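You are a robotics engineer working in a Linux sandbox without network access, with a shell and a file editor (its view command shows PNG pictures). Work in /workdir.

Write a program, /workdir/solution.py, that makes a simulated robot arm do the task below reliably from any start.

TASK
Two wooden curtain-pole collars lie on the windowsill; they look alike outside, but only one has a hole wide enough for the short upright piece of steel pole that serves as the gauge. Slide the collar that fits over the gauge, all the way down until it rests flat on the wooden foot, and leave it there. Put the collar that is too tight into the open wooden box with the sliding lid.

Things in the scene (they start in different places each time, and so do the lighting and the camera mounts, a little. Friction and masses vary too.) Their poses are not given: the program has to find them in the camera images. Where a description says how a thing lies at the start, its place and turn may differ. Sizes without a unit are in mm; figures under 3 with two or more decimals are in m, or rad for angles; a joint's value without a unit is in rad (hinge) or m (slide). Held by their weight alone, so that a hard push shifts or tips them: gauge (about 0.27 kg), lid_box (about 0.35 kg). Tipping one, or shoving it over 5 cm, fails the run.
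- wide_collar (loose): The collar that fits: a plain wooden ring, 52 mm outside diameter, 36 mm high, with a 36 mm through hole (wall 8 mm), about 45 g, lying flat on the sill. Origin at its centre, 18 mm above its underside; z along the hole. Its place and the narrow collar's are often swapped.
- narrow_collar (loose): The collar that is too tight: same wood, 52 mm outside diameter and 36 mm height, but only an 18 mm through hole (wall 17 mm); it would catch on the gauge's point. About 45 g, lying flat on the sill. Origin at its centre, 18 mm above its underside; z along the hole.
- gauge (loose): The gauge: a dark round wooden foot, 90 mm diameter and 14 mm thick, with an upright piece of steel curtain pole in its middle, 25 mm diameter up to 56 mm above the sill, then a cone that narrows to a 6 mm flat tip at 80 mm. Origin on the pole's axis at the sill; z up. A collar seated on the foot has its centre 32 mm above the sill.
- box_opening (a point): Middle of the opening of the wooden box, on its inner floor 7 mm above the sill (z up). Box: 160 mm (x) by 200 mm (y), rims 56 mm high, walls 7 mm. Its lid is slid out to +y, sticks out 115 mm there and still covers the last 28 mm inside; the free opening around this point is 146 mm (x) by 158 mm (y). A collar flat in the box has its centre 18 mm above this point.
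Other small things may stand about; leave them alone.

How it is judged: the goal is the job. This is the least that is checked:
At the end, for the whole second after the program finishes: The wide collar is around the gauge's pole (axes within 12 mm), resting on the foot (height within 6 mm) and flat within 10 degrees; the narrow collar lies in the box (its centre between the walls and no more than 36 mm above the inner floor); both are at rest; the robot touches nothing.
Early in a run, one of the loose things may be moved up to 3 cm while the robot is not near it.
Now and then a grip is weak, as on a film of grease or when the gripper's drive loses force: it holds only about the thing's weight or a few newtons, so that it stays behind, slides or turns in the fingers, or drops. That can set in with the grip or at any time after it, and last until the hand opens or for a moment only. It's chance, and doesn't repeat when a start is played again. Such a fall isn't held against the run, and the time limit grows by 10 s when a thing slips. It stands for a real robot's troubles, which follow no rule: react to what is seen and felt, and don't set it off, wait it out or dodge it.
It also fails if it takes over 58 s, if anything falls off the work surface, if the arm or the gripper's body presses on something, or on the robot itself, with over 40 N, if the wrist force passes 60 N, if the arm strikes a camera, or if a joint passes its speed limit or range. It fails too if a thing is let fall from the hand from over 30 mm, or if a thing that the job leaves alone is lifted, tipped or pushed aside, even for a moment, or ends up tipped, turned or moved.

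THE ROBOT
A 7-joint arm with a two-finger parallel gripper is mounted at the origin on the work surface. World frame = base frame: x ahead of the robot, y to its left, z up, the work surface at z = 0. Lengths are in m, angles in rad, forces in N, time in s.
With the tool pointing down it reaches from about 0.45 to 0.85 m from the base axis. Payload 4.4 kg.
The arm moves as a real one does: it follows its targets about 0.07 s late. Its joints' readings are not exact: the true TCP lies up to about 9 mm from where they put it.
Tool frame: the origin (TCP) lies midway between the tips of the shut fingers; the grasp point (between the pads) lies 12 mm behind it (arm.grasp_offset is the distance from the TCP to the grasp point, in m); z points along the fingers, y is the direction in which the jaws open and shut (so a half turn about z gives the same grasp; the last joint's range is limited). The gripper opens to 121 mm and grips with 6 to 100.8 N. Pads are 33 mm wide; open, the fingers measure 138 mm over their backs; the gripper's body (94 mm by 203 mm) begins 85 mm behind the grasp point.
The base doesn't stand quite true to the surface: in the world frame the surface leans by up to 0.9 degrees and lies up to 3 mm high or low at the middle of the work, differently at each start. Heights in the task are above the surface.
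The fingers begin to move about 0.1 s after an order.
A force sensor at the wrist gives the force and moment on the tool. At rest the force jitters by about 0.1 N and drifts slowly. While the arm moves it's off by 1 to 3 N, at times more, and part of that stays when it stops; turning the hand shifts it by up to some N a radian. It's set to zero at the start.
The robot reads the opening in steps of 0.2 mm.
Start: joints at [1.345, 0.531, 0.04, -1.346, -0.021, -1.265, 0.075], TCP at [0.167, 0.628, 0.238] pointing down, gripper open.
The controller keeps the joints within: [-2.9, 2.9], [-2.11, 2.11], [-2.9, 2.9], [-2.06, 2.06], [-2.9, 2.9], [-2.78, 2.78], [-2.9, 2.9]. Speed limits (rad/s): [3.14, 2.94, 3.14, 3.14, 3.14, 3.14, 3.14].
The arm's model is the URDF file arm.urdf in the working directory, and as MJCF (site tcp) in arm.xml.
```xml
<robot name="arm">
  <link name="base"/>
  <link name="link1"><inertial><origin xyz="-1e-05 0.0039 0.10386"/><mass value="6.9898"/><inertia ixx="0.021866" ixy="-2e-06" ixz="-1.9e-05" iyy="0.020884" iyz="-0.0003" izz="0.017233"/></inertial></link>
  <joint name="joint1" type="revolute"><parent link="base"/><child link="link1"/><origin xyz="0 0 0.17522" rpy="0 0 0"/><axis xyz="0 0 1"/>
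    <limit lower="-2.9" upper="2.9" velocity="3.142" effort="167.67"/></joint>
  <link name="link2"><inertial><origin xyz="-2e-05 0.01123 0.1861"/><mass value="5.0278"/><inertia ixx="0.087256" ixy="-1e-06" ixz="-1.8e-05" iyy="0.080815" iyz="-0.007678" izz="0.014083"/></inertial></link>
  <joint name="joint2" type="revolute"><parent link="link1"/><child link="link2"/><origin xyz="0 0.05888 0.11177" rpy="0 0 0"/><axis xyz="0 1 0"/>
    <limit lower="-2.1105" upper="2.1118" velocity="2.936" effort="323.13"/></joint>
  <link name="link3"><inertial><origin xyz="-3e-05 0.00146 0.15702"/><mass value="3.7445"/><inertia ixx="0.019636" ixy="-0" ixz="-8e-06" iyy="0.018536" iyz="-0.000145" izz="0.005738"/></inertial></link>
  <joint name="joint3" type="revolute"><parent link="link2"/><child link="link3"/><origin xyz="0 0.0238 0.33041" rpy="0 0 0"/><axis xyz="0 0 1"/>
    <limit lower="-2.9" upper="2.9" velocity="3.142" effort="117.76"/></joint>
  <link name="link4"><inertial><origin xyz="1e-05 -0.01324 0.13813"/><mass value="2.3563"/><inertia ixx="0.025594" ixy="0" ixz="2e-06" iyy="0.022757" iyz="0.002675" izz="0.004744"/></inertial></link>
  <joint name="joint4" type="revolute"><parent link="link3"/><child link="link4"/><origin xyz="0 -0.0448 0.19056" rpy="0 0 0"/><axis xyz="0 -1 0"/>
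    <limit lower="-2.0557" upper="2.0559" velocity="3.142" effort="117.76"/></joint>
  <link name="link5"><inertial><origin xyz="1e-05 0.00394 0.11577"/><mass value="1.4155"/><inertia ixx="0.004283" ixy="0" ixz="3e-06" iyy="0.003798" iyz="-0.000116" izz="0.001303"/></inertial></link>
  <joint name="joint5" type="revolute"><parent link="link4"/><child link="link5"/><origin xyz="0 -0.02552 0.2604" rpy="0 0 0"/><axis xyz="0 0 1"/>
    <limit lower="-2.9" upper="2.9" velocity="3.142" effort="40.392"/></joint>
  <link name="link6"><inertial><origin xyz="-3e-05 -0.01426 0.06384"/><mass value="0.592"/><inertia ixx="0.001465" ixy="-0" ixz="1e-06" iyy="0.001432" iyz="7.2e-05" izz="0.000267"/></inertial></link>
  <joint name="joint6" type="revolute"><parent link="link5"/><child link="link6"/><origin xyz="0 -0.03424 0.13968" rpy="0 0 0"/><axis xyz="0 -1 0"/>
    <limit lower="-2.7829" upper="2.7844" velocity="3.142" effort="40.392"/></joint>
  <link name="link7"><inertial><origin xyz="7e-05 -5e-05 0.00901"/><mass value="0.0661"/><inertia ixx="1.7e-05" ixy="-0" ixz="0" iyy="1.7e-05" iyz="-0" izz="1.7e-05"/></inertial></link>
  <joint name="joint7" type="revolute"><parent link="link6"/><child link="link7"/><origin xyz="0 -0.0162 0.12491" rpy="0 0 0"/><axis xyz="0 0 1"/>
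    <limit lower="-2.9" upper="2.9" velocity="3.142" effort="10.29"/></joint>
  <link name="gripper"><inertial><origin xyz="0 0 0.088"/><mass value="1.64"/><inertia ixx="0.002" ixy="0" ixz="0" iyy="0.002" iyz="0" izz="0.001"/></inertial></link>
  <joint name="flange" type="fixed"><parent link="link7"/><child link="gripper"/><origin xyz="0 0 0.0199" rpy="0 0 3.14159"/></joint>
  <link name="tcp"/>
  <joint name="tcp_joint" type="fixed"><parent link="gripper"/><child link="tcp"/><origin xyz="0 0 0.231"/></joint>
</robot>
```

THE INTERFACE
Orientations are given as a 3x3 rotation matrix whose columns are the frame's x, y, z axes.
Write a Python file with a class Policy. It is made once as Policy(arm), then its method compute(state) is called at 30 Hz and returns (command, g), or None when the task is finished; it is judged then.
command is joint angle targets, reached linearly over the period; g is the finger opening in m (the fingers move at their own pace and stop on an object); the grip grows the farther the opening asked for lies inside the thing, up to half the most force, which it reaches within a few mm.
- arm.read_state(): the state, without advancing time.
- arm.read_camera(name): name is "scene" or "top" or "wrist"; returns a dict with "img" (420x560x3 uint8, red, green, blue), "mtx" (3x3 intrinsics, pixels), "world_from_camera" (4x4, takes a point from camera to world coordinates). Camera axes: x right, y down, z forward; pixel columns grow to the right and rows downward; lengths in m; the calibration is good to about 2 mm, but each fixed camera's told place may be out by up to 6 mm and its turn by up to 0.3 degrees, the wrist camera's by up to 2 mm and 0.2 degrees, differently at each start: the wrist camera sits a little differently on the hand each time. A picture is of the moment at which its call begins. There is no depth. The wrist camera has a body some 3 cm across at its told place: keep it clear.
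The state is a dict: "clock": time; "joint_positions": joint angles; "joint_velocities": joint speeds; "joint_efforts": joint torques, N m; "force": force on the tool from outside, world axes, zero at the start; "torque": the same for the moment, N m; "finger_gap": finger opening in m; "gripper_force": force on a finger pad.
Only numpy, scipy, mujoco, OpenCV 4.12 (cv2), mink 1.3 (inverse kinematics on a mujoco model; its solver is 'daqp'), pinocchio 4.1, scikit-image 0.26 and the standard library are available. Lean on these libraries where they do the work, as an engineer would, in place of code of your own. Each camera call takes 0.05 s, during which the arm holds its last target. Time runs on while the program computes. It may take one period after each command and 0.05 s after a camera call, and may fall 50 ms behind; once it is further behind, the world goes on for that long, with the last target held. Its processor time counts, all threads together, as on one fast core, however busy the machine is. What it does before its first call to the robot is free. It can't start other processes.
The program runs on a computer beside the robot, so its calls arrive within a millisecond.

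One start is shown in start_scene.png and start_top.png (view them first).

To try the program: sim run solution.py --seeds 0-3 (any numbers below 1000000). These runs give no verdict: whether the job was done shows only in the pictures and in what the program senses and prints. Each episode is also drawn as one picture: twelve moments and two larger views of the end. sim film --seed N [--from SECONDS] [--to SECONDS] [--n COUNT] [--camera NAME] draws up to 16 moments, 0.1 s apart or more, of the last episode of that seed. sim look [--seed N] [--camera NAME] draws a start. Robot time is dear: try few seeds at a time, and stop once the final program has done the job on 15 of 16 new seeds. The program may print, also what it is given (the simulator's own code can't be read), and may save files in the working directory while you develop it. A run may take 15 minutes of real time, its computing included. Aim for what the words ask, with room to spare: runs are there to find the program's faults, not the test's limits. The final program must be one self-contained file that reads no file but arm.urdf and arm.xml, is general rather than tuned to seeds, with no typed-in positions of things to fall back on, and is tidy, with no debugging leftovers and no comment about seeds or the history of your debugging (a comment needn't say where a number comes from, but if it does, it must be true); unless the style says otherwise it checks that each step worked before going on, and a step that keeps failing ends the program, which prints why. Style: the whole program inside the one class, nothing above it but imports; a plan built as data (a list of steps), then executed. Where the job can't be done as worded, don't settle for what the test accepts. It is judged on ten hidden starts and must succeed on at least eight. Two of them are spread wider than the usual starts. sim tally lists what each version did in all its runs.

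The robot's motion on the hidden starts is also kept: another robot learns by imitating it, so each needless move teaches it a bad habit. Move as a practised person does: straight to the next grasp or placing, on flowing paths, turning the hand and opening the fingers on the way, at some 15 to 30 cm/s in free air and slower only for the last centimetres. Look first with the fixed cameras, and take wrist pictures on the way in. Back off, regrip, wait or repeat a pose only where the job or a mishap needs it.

```bash
cd /workdir; ls -la; cat arm.xml; sim --help; nproc
```

View /workdir/start_scene.png

View /workdir/start_top.png

```text
total 588
drwxr-xr-x  3 agent agent   4096 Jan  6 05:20 .
drwxr-xr-x 23 root  root    4096 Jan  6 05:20 ..
-rw-r--r--  1 agent agent   3484 Jan  1  1970 arm.urdf
-rw-r--r--  1 agent agent   2417 Jan  1  1970 arm.xml
drwxr-xr-x  2 agent agent   4096 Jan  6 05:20 pics
-rw-r--r--  1 agent agent 300806 Jan  1  1970 start_scene.png
-rw-r--r--  1 agent agent 274921 Jan  1  1970 start_top.png
<mujoco model="arm">
  <compiler angle="radian" eulerseq="XYZ"/>
  <worldbody>
    <body name="link1" pos="0 0 0.17522" euler="0 0 0">
      <joint name="joint1" axis="0 0 1" range="-2.9 2.9" armature="4.79"/>
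      <inertial pos="-1e-05 0.0039 0.10386" mass="6.9898" fullinertia="0.021866 0.020884 0.017233 -2e-06 -1.9e-05 -0.0003"/>
      <body name="link2" pos="0 0.05888 0.11177" euler="0 0 0">
        <joint name="joint2" axis="0 1 0" range="-2.1105 2.1118" armature="12.2"/>
        <inertial pos="-2e-05 0.01123 0.1861" mass="5.0278" fullinertia="0.087256 0.080815 0.014083 -1e-06 -1.8e-05 -0.007678"/>
        <body name="link3" pos="0 0.0238 0.33041" euler="0 0 0">
          <joint name="joint3" axis="0 0 1" range="-2.9 2.9" armature="2.65"/>
          <inertial pos="-3e-05 0.00146 0.15702" mass="3.7445" fullinertia="0.019636 0.018536 0.005738 -0 -8e-06 -0.000145"/>
          <body name="link4" pos="0 -0.0448 0.19056" euler="0 0 0">
            <joint name="joint4" axis="0 -1 0" range="-2.0557 2.0559" armature="1.63"/>
            <inertial pos="1e-05 -0.01324 0.13813" mass="2.3563" fullinertia="0.025594 0.022757 0.004744 0 2e-06 0.002675"/>
            <body name="link5" pos="0 -0.02552 0.2604" euler="0 0 0">
              <joint name="joint5" axis="0 0 1" range="-2.9 2.9" armature="0.284"/>
              <inertial pos="1e-05 0.00394 0.11577" mass="1.4155" fullinertia="0.004283 0.003798 0.001303 0 3e-06 -0.000116"/>
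              <body name="link6" pos="0 -0.03424 0.13968" euler="0 0 0">
                <joint name="joint6" axis="0 -1 0" range="-2.7829 2.7844" armature="0.27"/>
                <inertial pos="-3e-05 -0.01426 0.06384" mass="0.592" fullinertia="0.001465 0.001432 0.000267 -0 1e-06 7.2e-05"/>
                <body name="link7" pos="0 -0.0162 0.12491" euler="0 0 0">
                  <joint name="joint7" axis="0 0 1" range="-2.9 2.9" armature="0.0303"/>
                  <inertial pos="7e-05 -5e-05 0.00901" mass="0.0661" fullinertia="1.7e-05 1.7e-05 1.7e-05 -0 0 -0"/>
                  <body name="gripper" pos="0 0 0.0199" euler="0 0 3.14159">
                    <inertial pos="0 0 0.088" mass="1.64" diaginertia="0.002 0.002 0.001"/>
                    <site name="tcp" pos="0 0 0.231"/>
                  </body>
                </body>
              </body>
            </body>
          </body>
        </body>
      </body>
    </body>
  </worldbody>
</mujoco>usage: sim [-h] {run,look,film,tally} ...

positional arguments:
  {run,look,film,tally}

options:
  -h, --help            show this help message and exit
4
```

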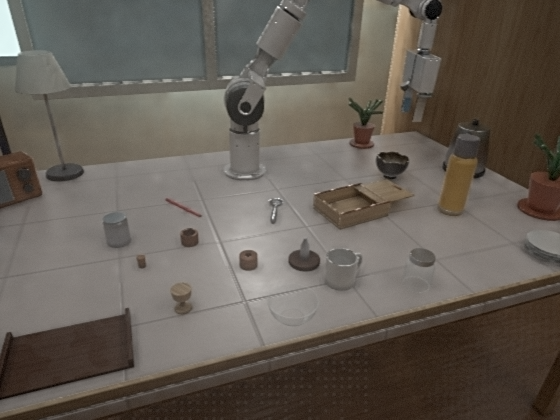

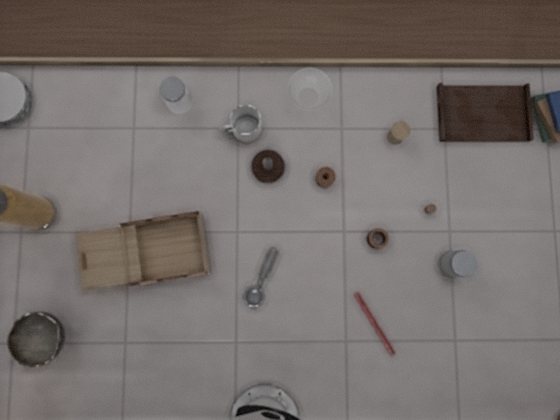

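```bash
cd /workdir; for c in run look film tally; do sim $c -h; done; for s in 0 1 2; do sim look --seed $s; done; sim look --seed 0 --camera wrist; ls pics
```

```text
usage: sim run [-h] [--seeds SEEDS] [--film] program

positional arguments:
  program

options:
  -h, --help     show this help message and exit
  --seeds SEEDS
  --film
usage: sim look [-h] [--seed SEED] [--camera CAMERA]

options:
  -h, --help       show this help message and exit
  --seed SEED
  --camera CAMERA
usage: sim film [-h] [--seed SEED] [--from START] [--to STOP] [--n N]
                [--camera CAMERA]

options:
  -h, --help       show this help message and exit
  --seed SEED
  --from START
  --to STOP
  --n N
  --camera CAMERA
usage: sim tally [-h] [program]

positional arguments:
  program

options:
  -h, --help  show this help message and exit
picture: /workdir/pics/look_1.png
picture: /workdir/pics/look_2.png
picture: /workdir/pics/look_3.png
picture: /workdir/pics/look_4.png
look_1.png
look_2.png
look_3.png
look_4.png
```

View /workdir/pics/look_1.png

View /workdir/pics/look_2.png

View /workdir/pics/look_4.png

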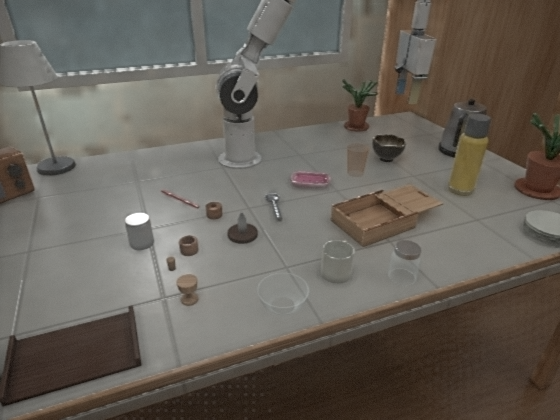

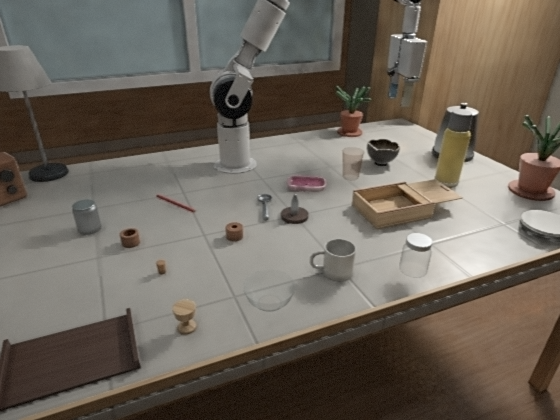

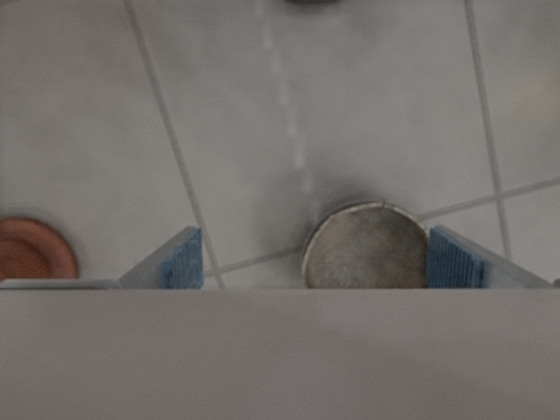

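```bash
cd /workdir; mkdir -p data dev; cat > dev/capture.py <<'E'
import numpy as np, pickle, glob
class Policy:
    def __init__(self, arm):
        self.arm=arm
    def compute(self, s):
        d={n:self.arm.read_camera(n) for n in ("top","scene","wrist")}
        d["state"]=s
        k=len(glob.glob("/workdir/data/start_*.pkl"))
        pickle.dump(d,open("/workdir/data/start_%03d.pkl"%k,"wb"))
        if k==0:
            print(s, [a for a in dir(self.arm) if a[0]!='_'], self.arm.grasp_offset)
            for n in ("top","scene","wrist"): print(n,d[n].keys(),d[n]["mtx"],d[n]["world_from_camera"])
        return None
E
time sim run dev/capture.py --seeds 0-7; ls data
```

```text
seed 0: ran (1.45 s)
  peaks (forces smoothed over 0.04 s; joint_speed as a share of its limit): {'wrist_N': 0.03, 'joint_speed': 0.0}
  printed:
    {'clock': 0.0, 'joint_positions': array([ 1.34529756,  0.53120739,  0.040378  , -1.34647585, -0.02126602,
           -1.26500076,  0.07540748]), 'joint_velocities': array([-1.50618208e-03, -6.50432422e-04, -1.07362008e-03, -3.98243053e-04,
            5.88493363e-04,  2.27624336e-03, -5.11300486e-05]), 'joint_efforts': array([-7.42431170e-02, -5.05024808e+01, -2.28665230e+00,  1.65423865e+01,
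           -1.05923825e+00, -1.06941815e-01,  2.00648990e-02]), 'force': array([0., 0., 0.]), 'torque': array([-0.00293885, -0.00190095, -0.00442049]), 'gripper_force': 0.0, 'finger_gap': 0.121} ['Unreachable', 'grasp_offset', 'read_camera', 'read_state'] 0.0115
    top dict_keys(['img', 'mtx', 'world_from_camera']) [[450.95243177   0.         282.92362847]
     [  0.         450.95243177 209.96176643]
     [  0.           0.           1.        ]] [[-0.00733108 -0.99160965  0.12906028  0.37215536]
     [-0.9999527   0.00809459  0.00539236 -0.05288022]
     [-0.00639181 -0.12901465 -0.99162209  1.17905686]
     [ 0.          0.          0.          1.        ]]
    scene dict_keys(['img', 'mtx', 'world_from_camera']) [[421.04630481   0.         278.89325492]
     [  0.         421.04630481 217.55676562]
     [  0.           0.           1.        ]] [[ 0.36811614  0.4985989  -0.78478637  1.49758756]
     [ 0.92969898 -0.18625679  0.31775497 -0.43178866]
     [ 0.01226049 -0.84658582 -0.53211102  0.71538292]
     [ 0.          0.          0.          1.        ]]
    wrist dict_keys(['img', 'mtx', 'world_from_camera']) [[405.86540327   0.         288.74367978]
     [  0.         405.86540327 211.83453873]
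     [  0.           0.           1.        ]] [[ 9.66192663e-01 -2.52506324e-01 -5.20796870e-02  1.71192527e-01]
     [-2.57821100e-01 -9.46379256e-01 -1.94665312e-01  6.93662357e-01]
     [-1.32913326e-04  2.01511438e-01 -9.79486152e-01  4.49630667e-01]
     [ 0.00000000e+00  0.00000000e+00  0.00000000e+00  1.00000000e+00]]
seed 1: ran (1.45 s)
  peaks (forces smoothed over 0.04 s; joint_speed as a share of its limit): {'wrist_N': 0.03, 'joint_speed': 0.0}
seed 2: ran (1.45 s)
  peaks (forces smoothed over 0.04 s; joint_speed as a share of its limit): {'wrist_N': 0.03, 'joint_speed': 0.0}
seed 3: ran (1.45 s)
  peaks (forces smoothed over 0.04 s; joint_speed as a share of its limit): {'wrist_N': 0.03, 'joint_speed': 0.0}
seed 4: ran (1.45 s)
  peaks (forces smoothed over 0.04 s; joint_speed as a share of its limit): {'wrist_N': 0.03, 'joint_speed': 0.0}
seed 5: ran (1.45 s)
  peaks (forces smoothed over 0.04 s; joint_speed as a share of its limit): {'wrist_N': 0.03, 'joint_speed': 0.0}
seed 6: ran (1.45 s)
  peaks (forces smoothed over 0.04 s; joint_speed as a share of its limit): {'wrist_N': 0.03, 'joint_speed': 0.0}
seed 7: ran (1.45 s)
  peaks (forces smoothed over 0.04 s; joint_speed as a share of its limit): {'wrist_N': 0.05, 'joint_speed': 0.0}
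8 run
start_000.pkl
start_001.pkl
start_002.pkl
start_003.pkl
start_004.pkl
start_005.pkl
start_006.pkl
start_007.pkl

real	0m6.809s
user	0m0.032s
sys	0m0.000s
```

```bash
cd /workdir; sim run dev/capture.py --seeds 8-23 | grep -c ran; cat > dev/mont.py <<'E'
import pickle,glob,cv2,numpy as np
fs=sorted(glob.glob('data/start_*.pkl'))
D=[pickle.load(open(f,'rb')) for f in fs]
for j in range(0,len(D),12):
    ims=[d['top']['img'][...,::-1] for d in D[j:j+12]]
    cv2.imwrite('pics/m_top%d.png'%(j//12),np.vstack([np.hstack(ims[i:i+3]) for i in range(0,12,3)]))
for d in D: print(np.round(d['top']['world_from_camera'][:3,3],3),np.round(d['top']['mtx'][[0,0,1],[0,2,2]],1),np.round(d['scene']['world_from_camera'][:3,3],3),np.round(d['wrist']['world_from_camera'][:3,3],4),np.round(d['wrist']['mtx'][[0,0,1],[0,2,2]],1),np.round(d['state']['joint_positions'],3))
E
python3 dev/mont.py
```

View /workdir/pics/m_top0.png

View /workdir/pics/m_top1.png

```text
16
[ 0.372 -0.053  1.179] [451.  282.9 210. ] [ 1.498 -0.432  0.715] [0.1712 0.6937 0.4496] [405.9 288.7 211.8] [ 1.345  0.531  0.04  -1.346 -0.021 -1.265  0.075]
[ 0.362 -0.029  1.204] [451.  282.9 210. ] [ 1.514 -0.426  0.699] [0.1713 0.694  0.4494] [405.9 288.7 211.8] [ 1.345  0.532  0.04  -1.346 -0.021 -1.265  0.075]
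[ 0.368 -0.032  1.2  ] [451.  282.9 210. ] [ 1.509 -0.449  0.667] [0.1712 0.6938 0.4499] [405.9 288.7 211.8] [ 1.345  0.531  0.04  -1.346 -0.021 -1.265  0.075]
[ 0.361 -0.037  1.199] [451.  282.9 210. ] [ 1.505 -0.438  0.714] [0.1712 0.6938 0.4491] [405.9 288.7 211.8] [ 1.345  0.532  0.04  -1.346 -0.021 -1.265  0.075]
[ 0.367 -0.042  1.204] [451.  282.9 210. ] [ 1.519 -0.408  0.699] [0.1712 0.694  0.4494] [405.9 288.7 211.8] [ 1.345  0.532  0.04  -1.346 -0.021 -1.265  0.075]
[ 0.366 -0.037  1.187] [451.  282.9 210. ] [ 1.504 -0.448  0.697] [0.1713 0.694  0.4494] [405.9 288.7 211.8] [ 1.345  0.532  0.04  -1.346 -0.021 -1.265  0.075]
[ 0.405 -0.051  1.194] [451.  282.9 210. ] [ 1.507 -0.435  0.7  ] [0.1712 0.6938 0.4499] [405.9 288.7 211.8] [ 1.345  0.531  0.04  -1.346 -0.021 -1.265  0.075]
[ 0.344 -0.056  1.181] [451.  282.9 210. ] [ 1.485 -0.45   0.682] [0.1712 0.6938 0.4499] [405.9 288.7 211.8] [ 1.345  0.531  0.04  -1.346 -0.021 -1.265  0.075]
[ 0.354 -0.035  1.204] [451.  282.9 210. ] [ 1.488 -0.406  0.706] [0.1712 0.6938 0.4499] [405.9 288.7 211.8] [ 1.345  0.531  0.04  -1.346 -0.021 -1.265  0.075]
[ 0.404 -0.047  1.209] [451.  282.9 210. ] [ 1.508 -0.425  0.69 ] [0.1712 0.6938 0.4491] [405.9 288.7 211.8] [ 1.345  0.532  0.04  -1.346 -0.021 -1.265  0.075]
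[ 0.377 -0.027  1.203] [451.  282.9 210. ] [ 1.512 -0.415  0.68 ] [0.1712 0.6938 0.4499] [405.9 288.7 211.8] [ 1.345  0.531  0.04  -1.346 -0.021 -1.265  0.075]
[ 0.391 -0.023  1.195] [451.  282.9 210. ] [ 1.533 -0.426  0.672] [0.1712 0.6938 0.4499] [405.9 288.7 211.8] [ 1.345  0.531  0.04  -1.346 -0.021 -1.265  0.075]
[ 0.361 -0.015  1.19 ] [451.  282.9 210. ] [ 1.496 -0.415  0.726] [0.1713 0.6939 0.4494] [405.9 288.7 211.8] [ 1.345  0.532  0.04  -1.346 -0.021 -1.265  0.075]
[ 0.359 -0.042  1.2  ] [451.  282.9 210. ] [ 1.498 -0.458  0.683] [0.1713 0.694  0.4494] [405.9 288.7 211.8] [ 1.345  0.532  0.04  -1.346 -0.021 -1.265  0.075]
[ 0.4   -0.041  1.205] [451.  282.9 210. ] [ 1.529 -0.429  0.694] [0.1713 0.694  0.4494] [405.9 288.7 211.8] [ 1.345  0.532  0.04  -1.346 -0.021 -1.265  0.075]
[ 0.377 -0.026  1.194] [451.  282.9 210. ] [ 1.511 -0.432  0.705] [0.1713 0.6939 0.4494] [405.9 288.7 211.8] [ 1.345  0.532  0.04  -1.346 -0.021 -1.265  0.075]
[ 0.367 -0.047  1.202] [451.  282.9 210. ] [ 1.523 -0.425  0.692] [0.1713 0.694  0.4494] [405.9 288.7 211.8] [ 1.345  0.532  0.04  -1.346 -0.021 -1.265  0.075]
[ 0.388 -0.035  1.188] [451.  282.9 210. ] [ 1.508 -0.449  0.701] [0.1713 0.694  0.4494] [405.9 288.7 211.8] [ 1.345  0.532  0.04  -1.346 -0.021 -1.265  0.075]
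[ 0.377 -0.05   1.197] [451.  282.9 210. ] [ 1.519 -0.438  0.697] [0.1712 0.6937 0.4496] [405.9 288.7 211.8] [ 1.345  0.531  0.04  -1.346 -0.021 -1.265  0.075]
[ 0.36  -0.053  1.199] [451.  282.9 210. ] [ 1.5   -0.425  0.697] [0.1713 0.694  0.4494] [405.9 288.7 211.8] [ 1.345  0.532  0.04  -1.346 -0.021 -1.265  0.075]
[ 0.366 -0.04   1.174] [451.  282.9 210. ] [ 1.514 -0.407  0.704] [0.1712 0.6938 0.4491] [405.9 288.7 211.8] [ 1.345  0.532  0.04  -1.346 -0.021 -1.265  0.075]
[ 0.402 -0.008  1.191] [451.  282.9 210. ] [ 1.508 -0.441  0.708] [0.1712 0.694  0.4494] [405.9 288.7 211.8] [ 1.345  0.532  0.04  -1.346 -0.021 -1.265  0.075]
[ 0.376 -0.004  1.203] [451.  282.9 210. ] [ 1.503 -0.434  0.731] [0.1712 0.6938 0.4491] [405.9 288.7 211.8] [ 1.345  0.532  0.04  -1.346 -0.021 -1.265  0.075]
[ 0.37  -0.02   1.212] [451.  282.9 210. ] [ 1.499 -0.417  0.705] [0.1712 0.6938 0.4491] [405.9 288.7 211.8] [ 1.345  0.532  0.04  -1.346 -0.021 -1.265  0.075]
```

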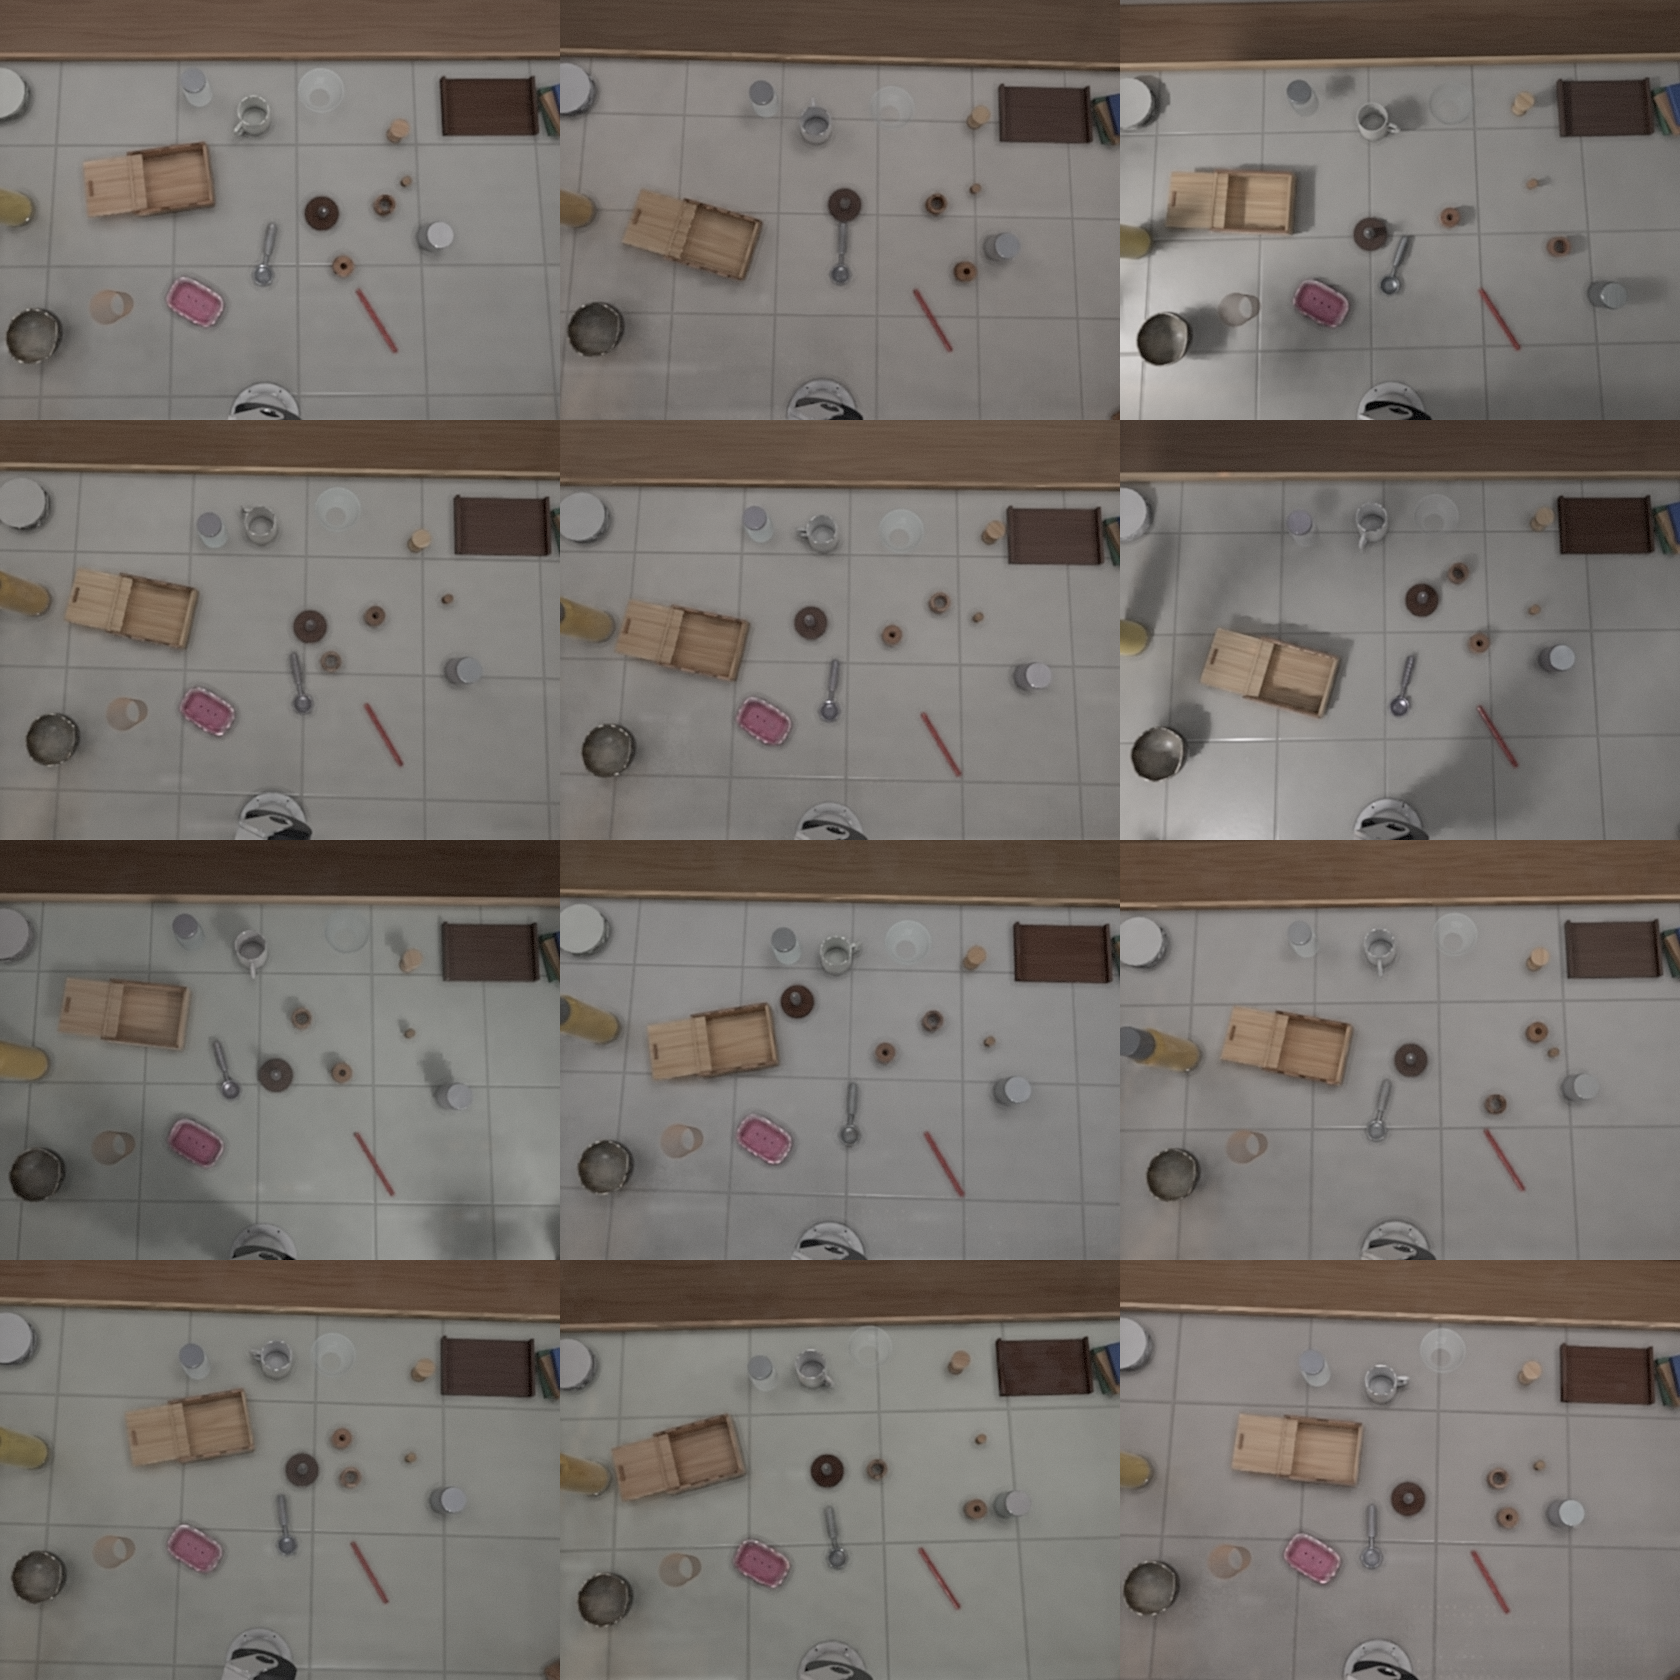

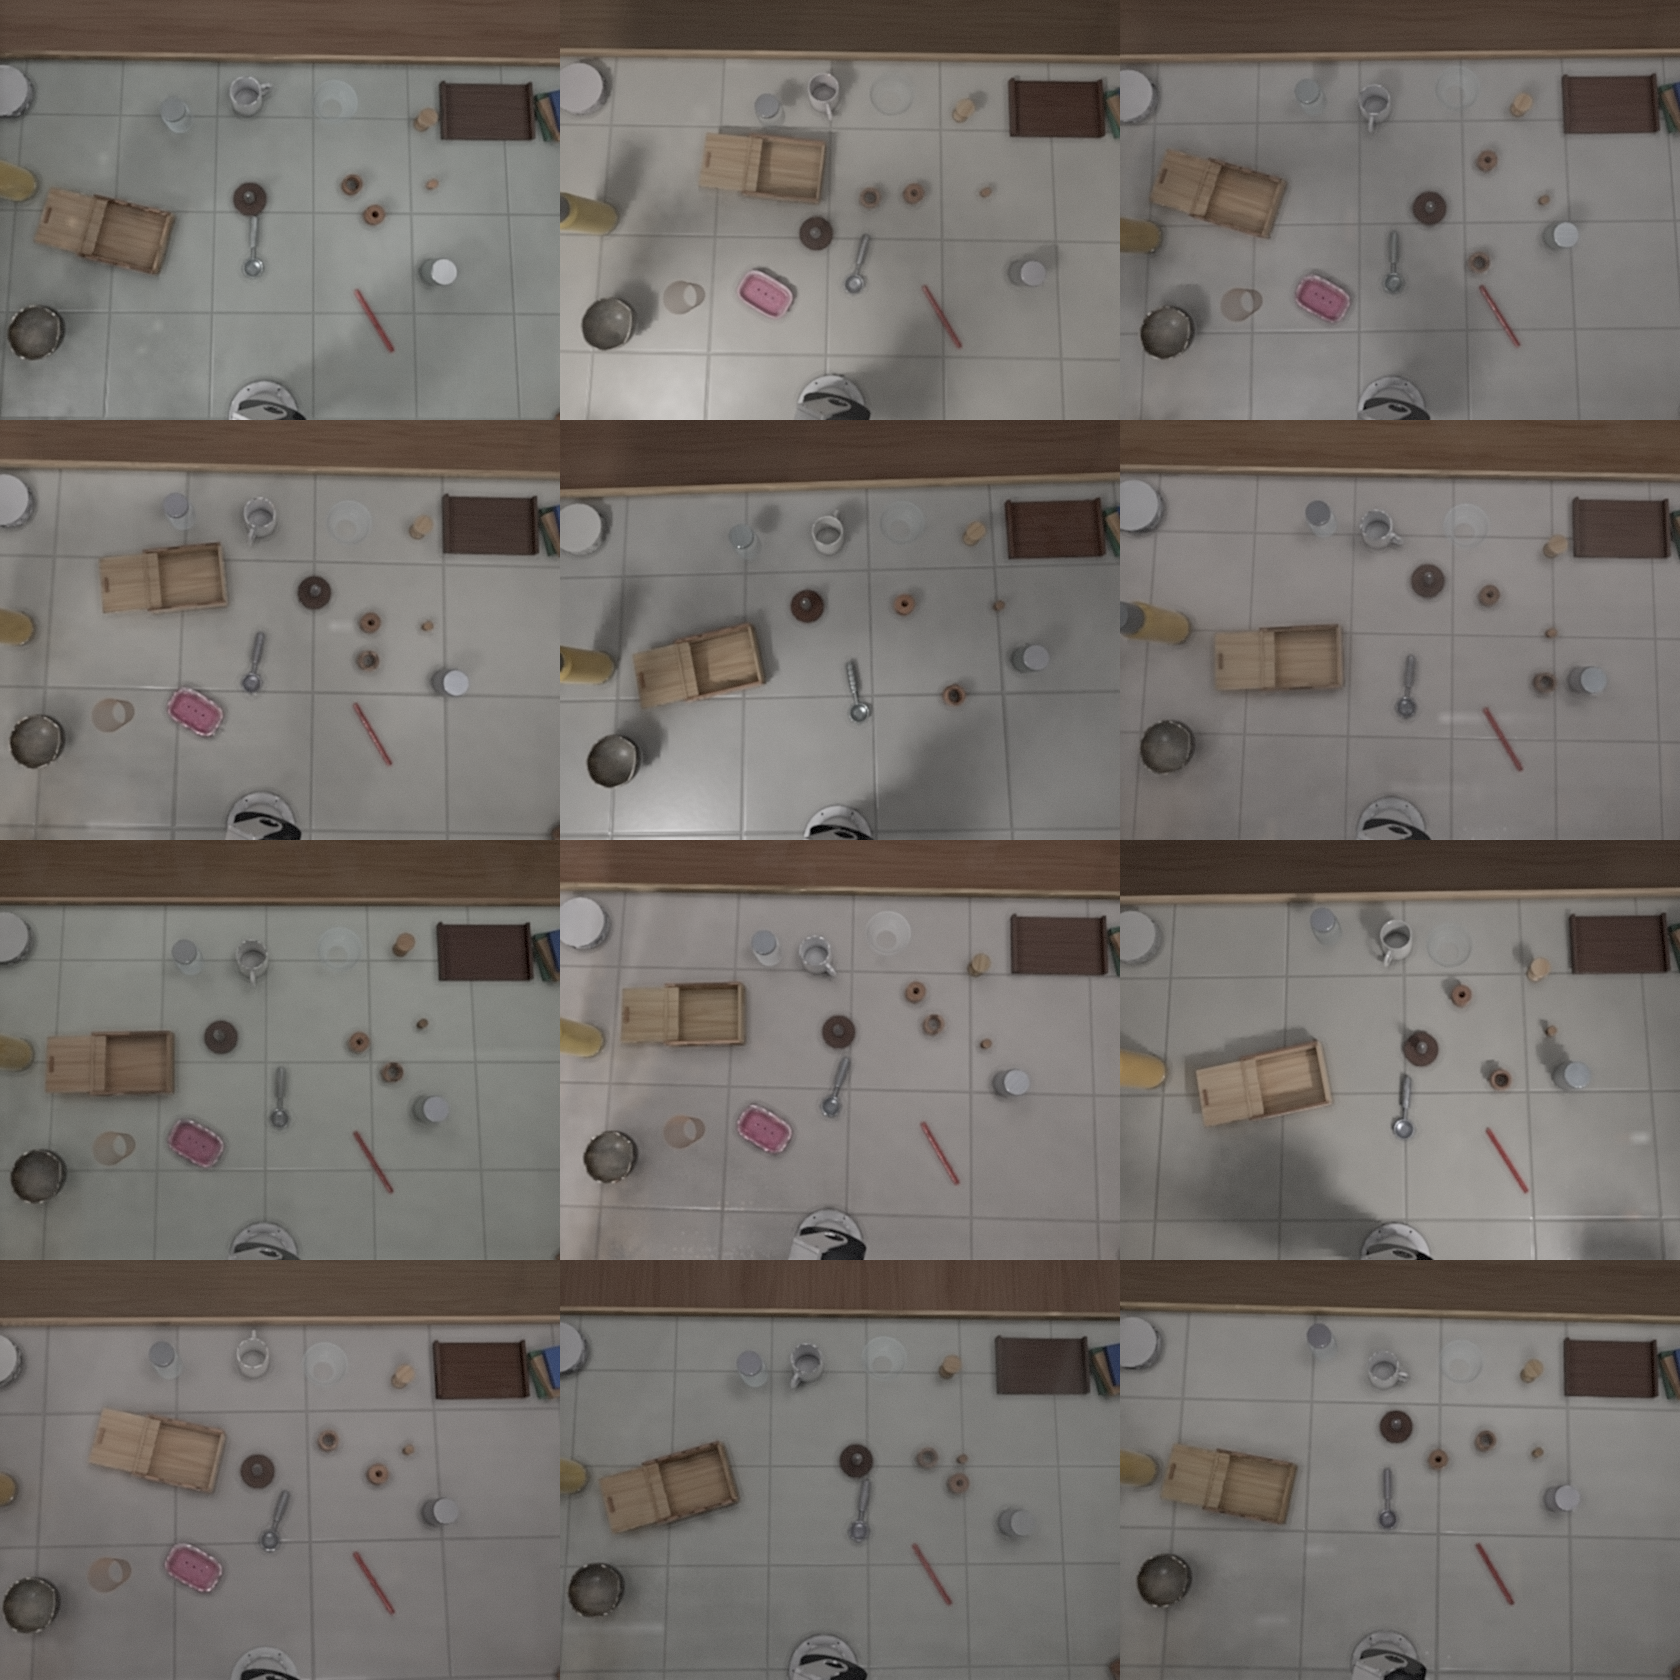

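```bash
cd /workdir; cat > dev/z.py <<'E'
import pickle,glob,cv2,numpy as np,mujoco
fs=sorted(glob.glob('data/start_*.pkl'))
D=[pickle.load(open(f,'rb')) for f in fs]
ims=[]
for i in (2,6,17,22):
    a=cv2.resize(D[i]['top']['img'][70:290,200:480,::-1],None,fx=3,fy=3,interpolation=cv2.INTER_CUBIC)
    b=cv2.resize(D[i]['scene']['img'][140:360,70:350,::-1],None,fx=3,fy=3,interpolation=cv2.INTER_CUBIC)
    ims.append(np.hstack([a,b]))
cv2.imwrite('pics/z.png',np.vstack(ims[:2]));cv2.imwrite('pics/z2.png',np.vstack(ims[2:]))
m=mujoco.MjModel.from_xml_path('arm.xml');d=mujoco.MjData(m)
np.set_printoptions(precision=4,suppress=True)
for x in D[:3]:
    d.qpos[:]=x['state']['joint_positions'];mujoco.mj_kinematics(m,d)
    T=np.eye(4);T[:3,:3]=d.site_xmat[0].reshape(3,3);T[:3,3]=d.site_xpos[0]
    print(T);print(np.linalg.inv(T)@x['wrist']['world_from_camera'])
E
python3 dev/z.py; sim run dev/capture.py --seeds 24 | tail -3; ls pics
```

View /workdir/pics/z.png

View /workdir/pics/z2.png

```text
[[ 0.2568  0.9665 -0.0003  0.1668]
 [ 0.9665 -0.2568 -0.0006  0.6279]
 [-0.0007 -0.0001 -1.      0.2382]
 [ 0.      0.      0.      1.    ]]
[[-0.0011 -0.9796 -0.2008  0.0645]
 [ 1.     -0.0011 -0.0002 -0.0127]
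 [ 0.     -0.2008  0.9796 -0.2115]
 [ 0.      0.      0.      1.    ]]
[[ 0.2568  0.9665 -0.0003  0.1669]
 [ 0.9665 -0.2568 -0.0006  0.6282]
 [-0.0007 -0.0001 -1.      0.238 ]
 [ 0.      0.      0.      1.    ]]
[[-0.0011 -0.9796 -0.2008  0.0645]
 [ 1.     -0.0011 -0.0002 -0.0127]
 [ 0.     -0.2008  0.9796 -0.2115]
 [ 0.      0.      0.      1.    ]]
[[ 0.2567  0.9665 -0.0002  0.1668]
 [ 0.9665 -0.2567  0.      0.6282]
 [-0.     -0.0002 -1.      0.2385]
 [ 0.      0.      0.      1.    ]]
[[-0.0011 -0.9796 -0.2008  0.0645]
 [ 1.     -0.0011 -0.0002 -0.0127]
 [ 0.     -0.2008  0.9796 -0.2115]
 [ 0.      0.      0.      1.    ]]
seed 24: ran (1.45 s)
  peaks (forces smoothed over 0.04 s; joint_speed as a share of its limit): {'wrist_N': 0.04, 'joint_speed': 0.0}
1 run
look_1.png
look_2.png
look_3.png
look_4.png
m_top0.png
m_top1.png
z.png
z2.png
```

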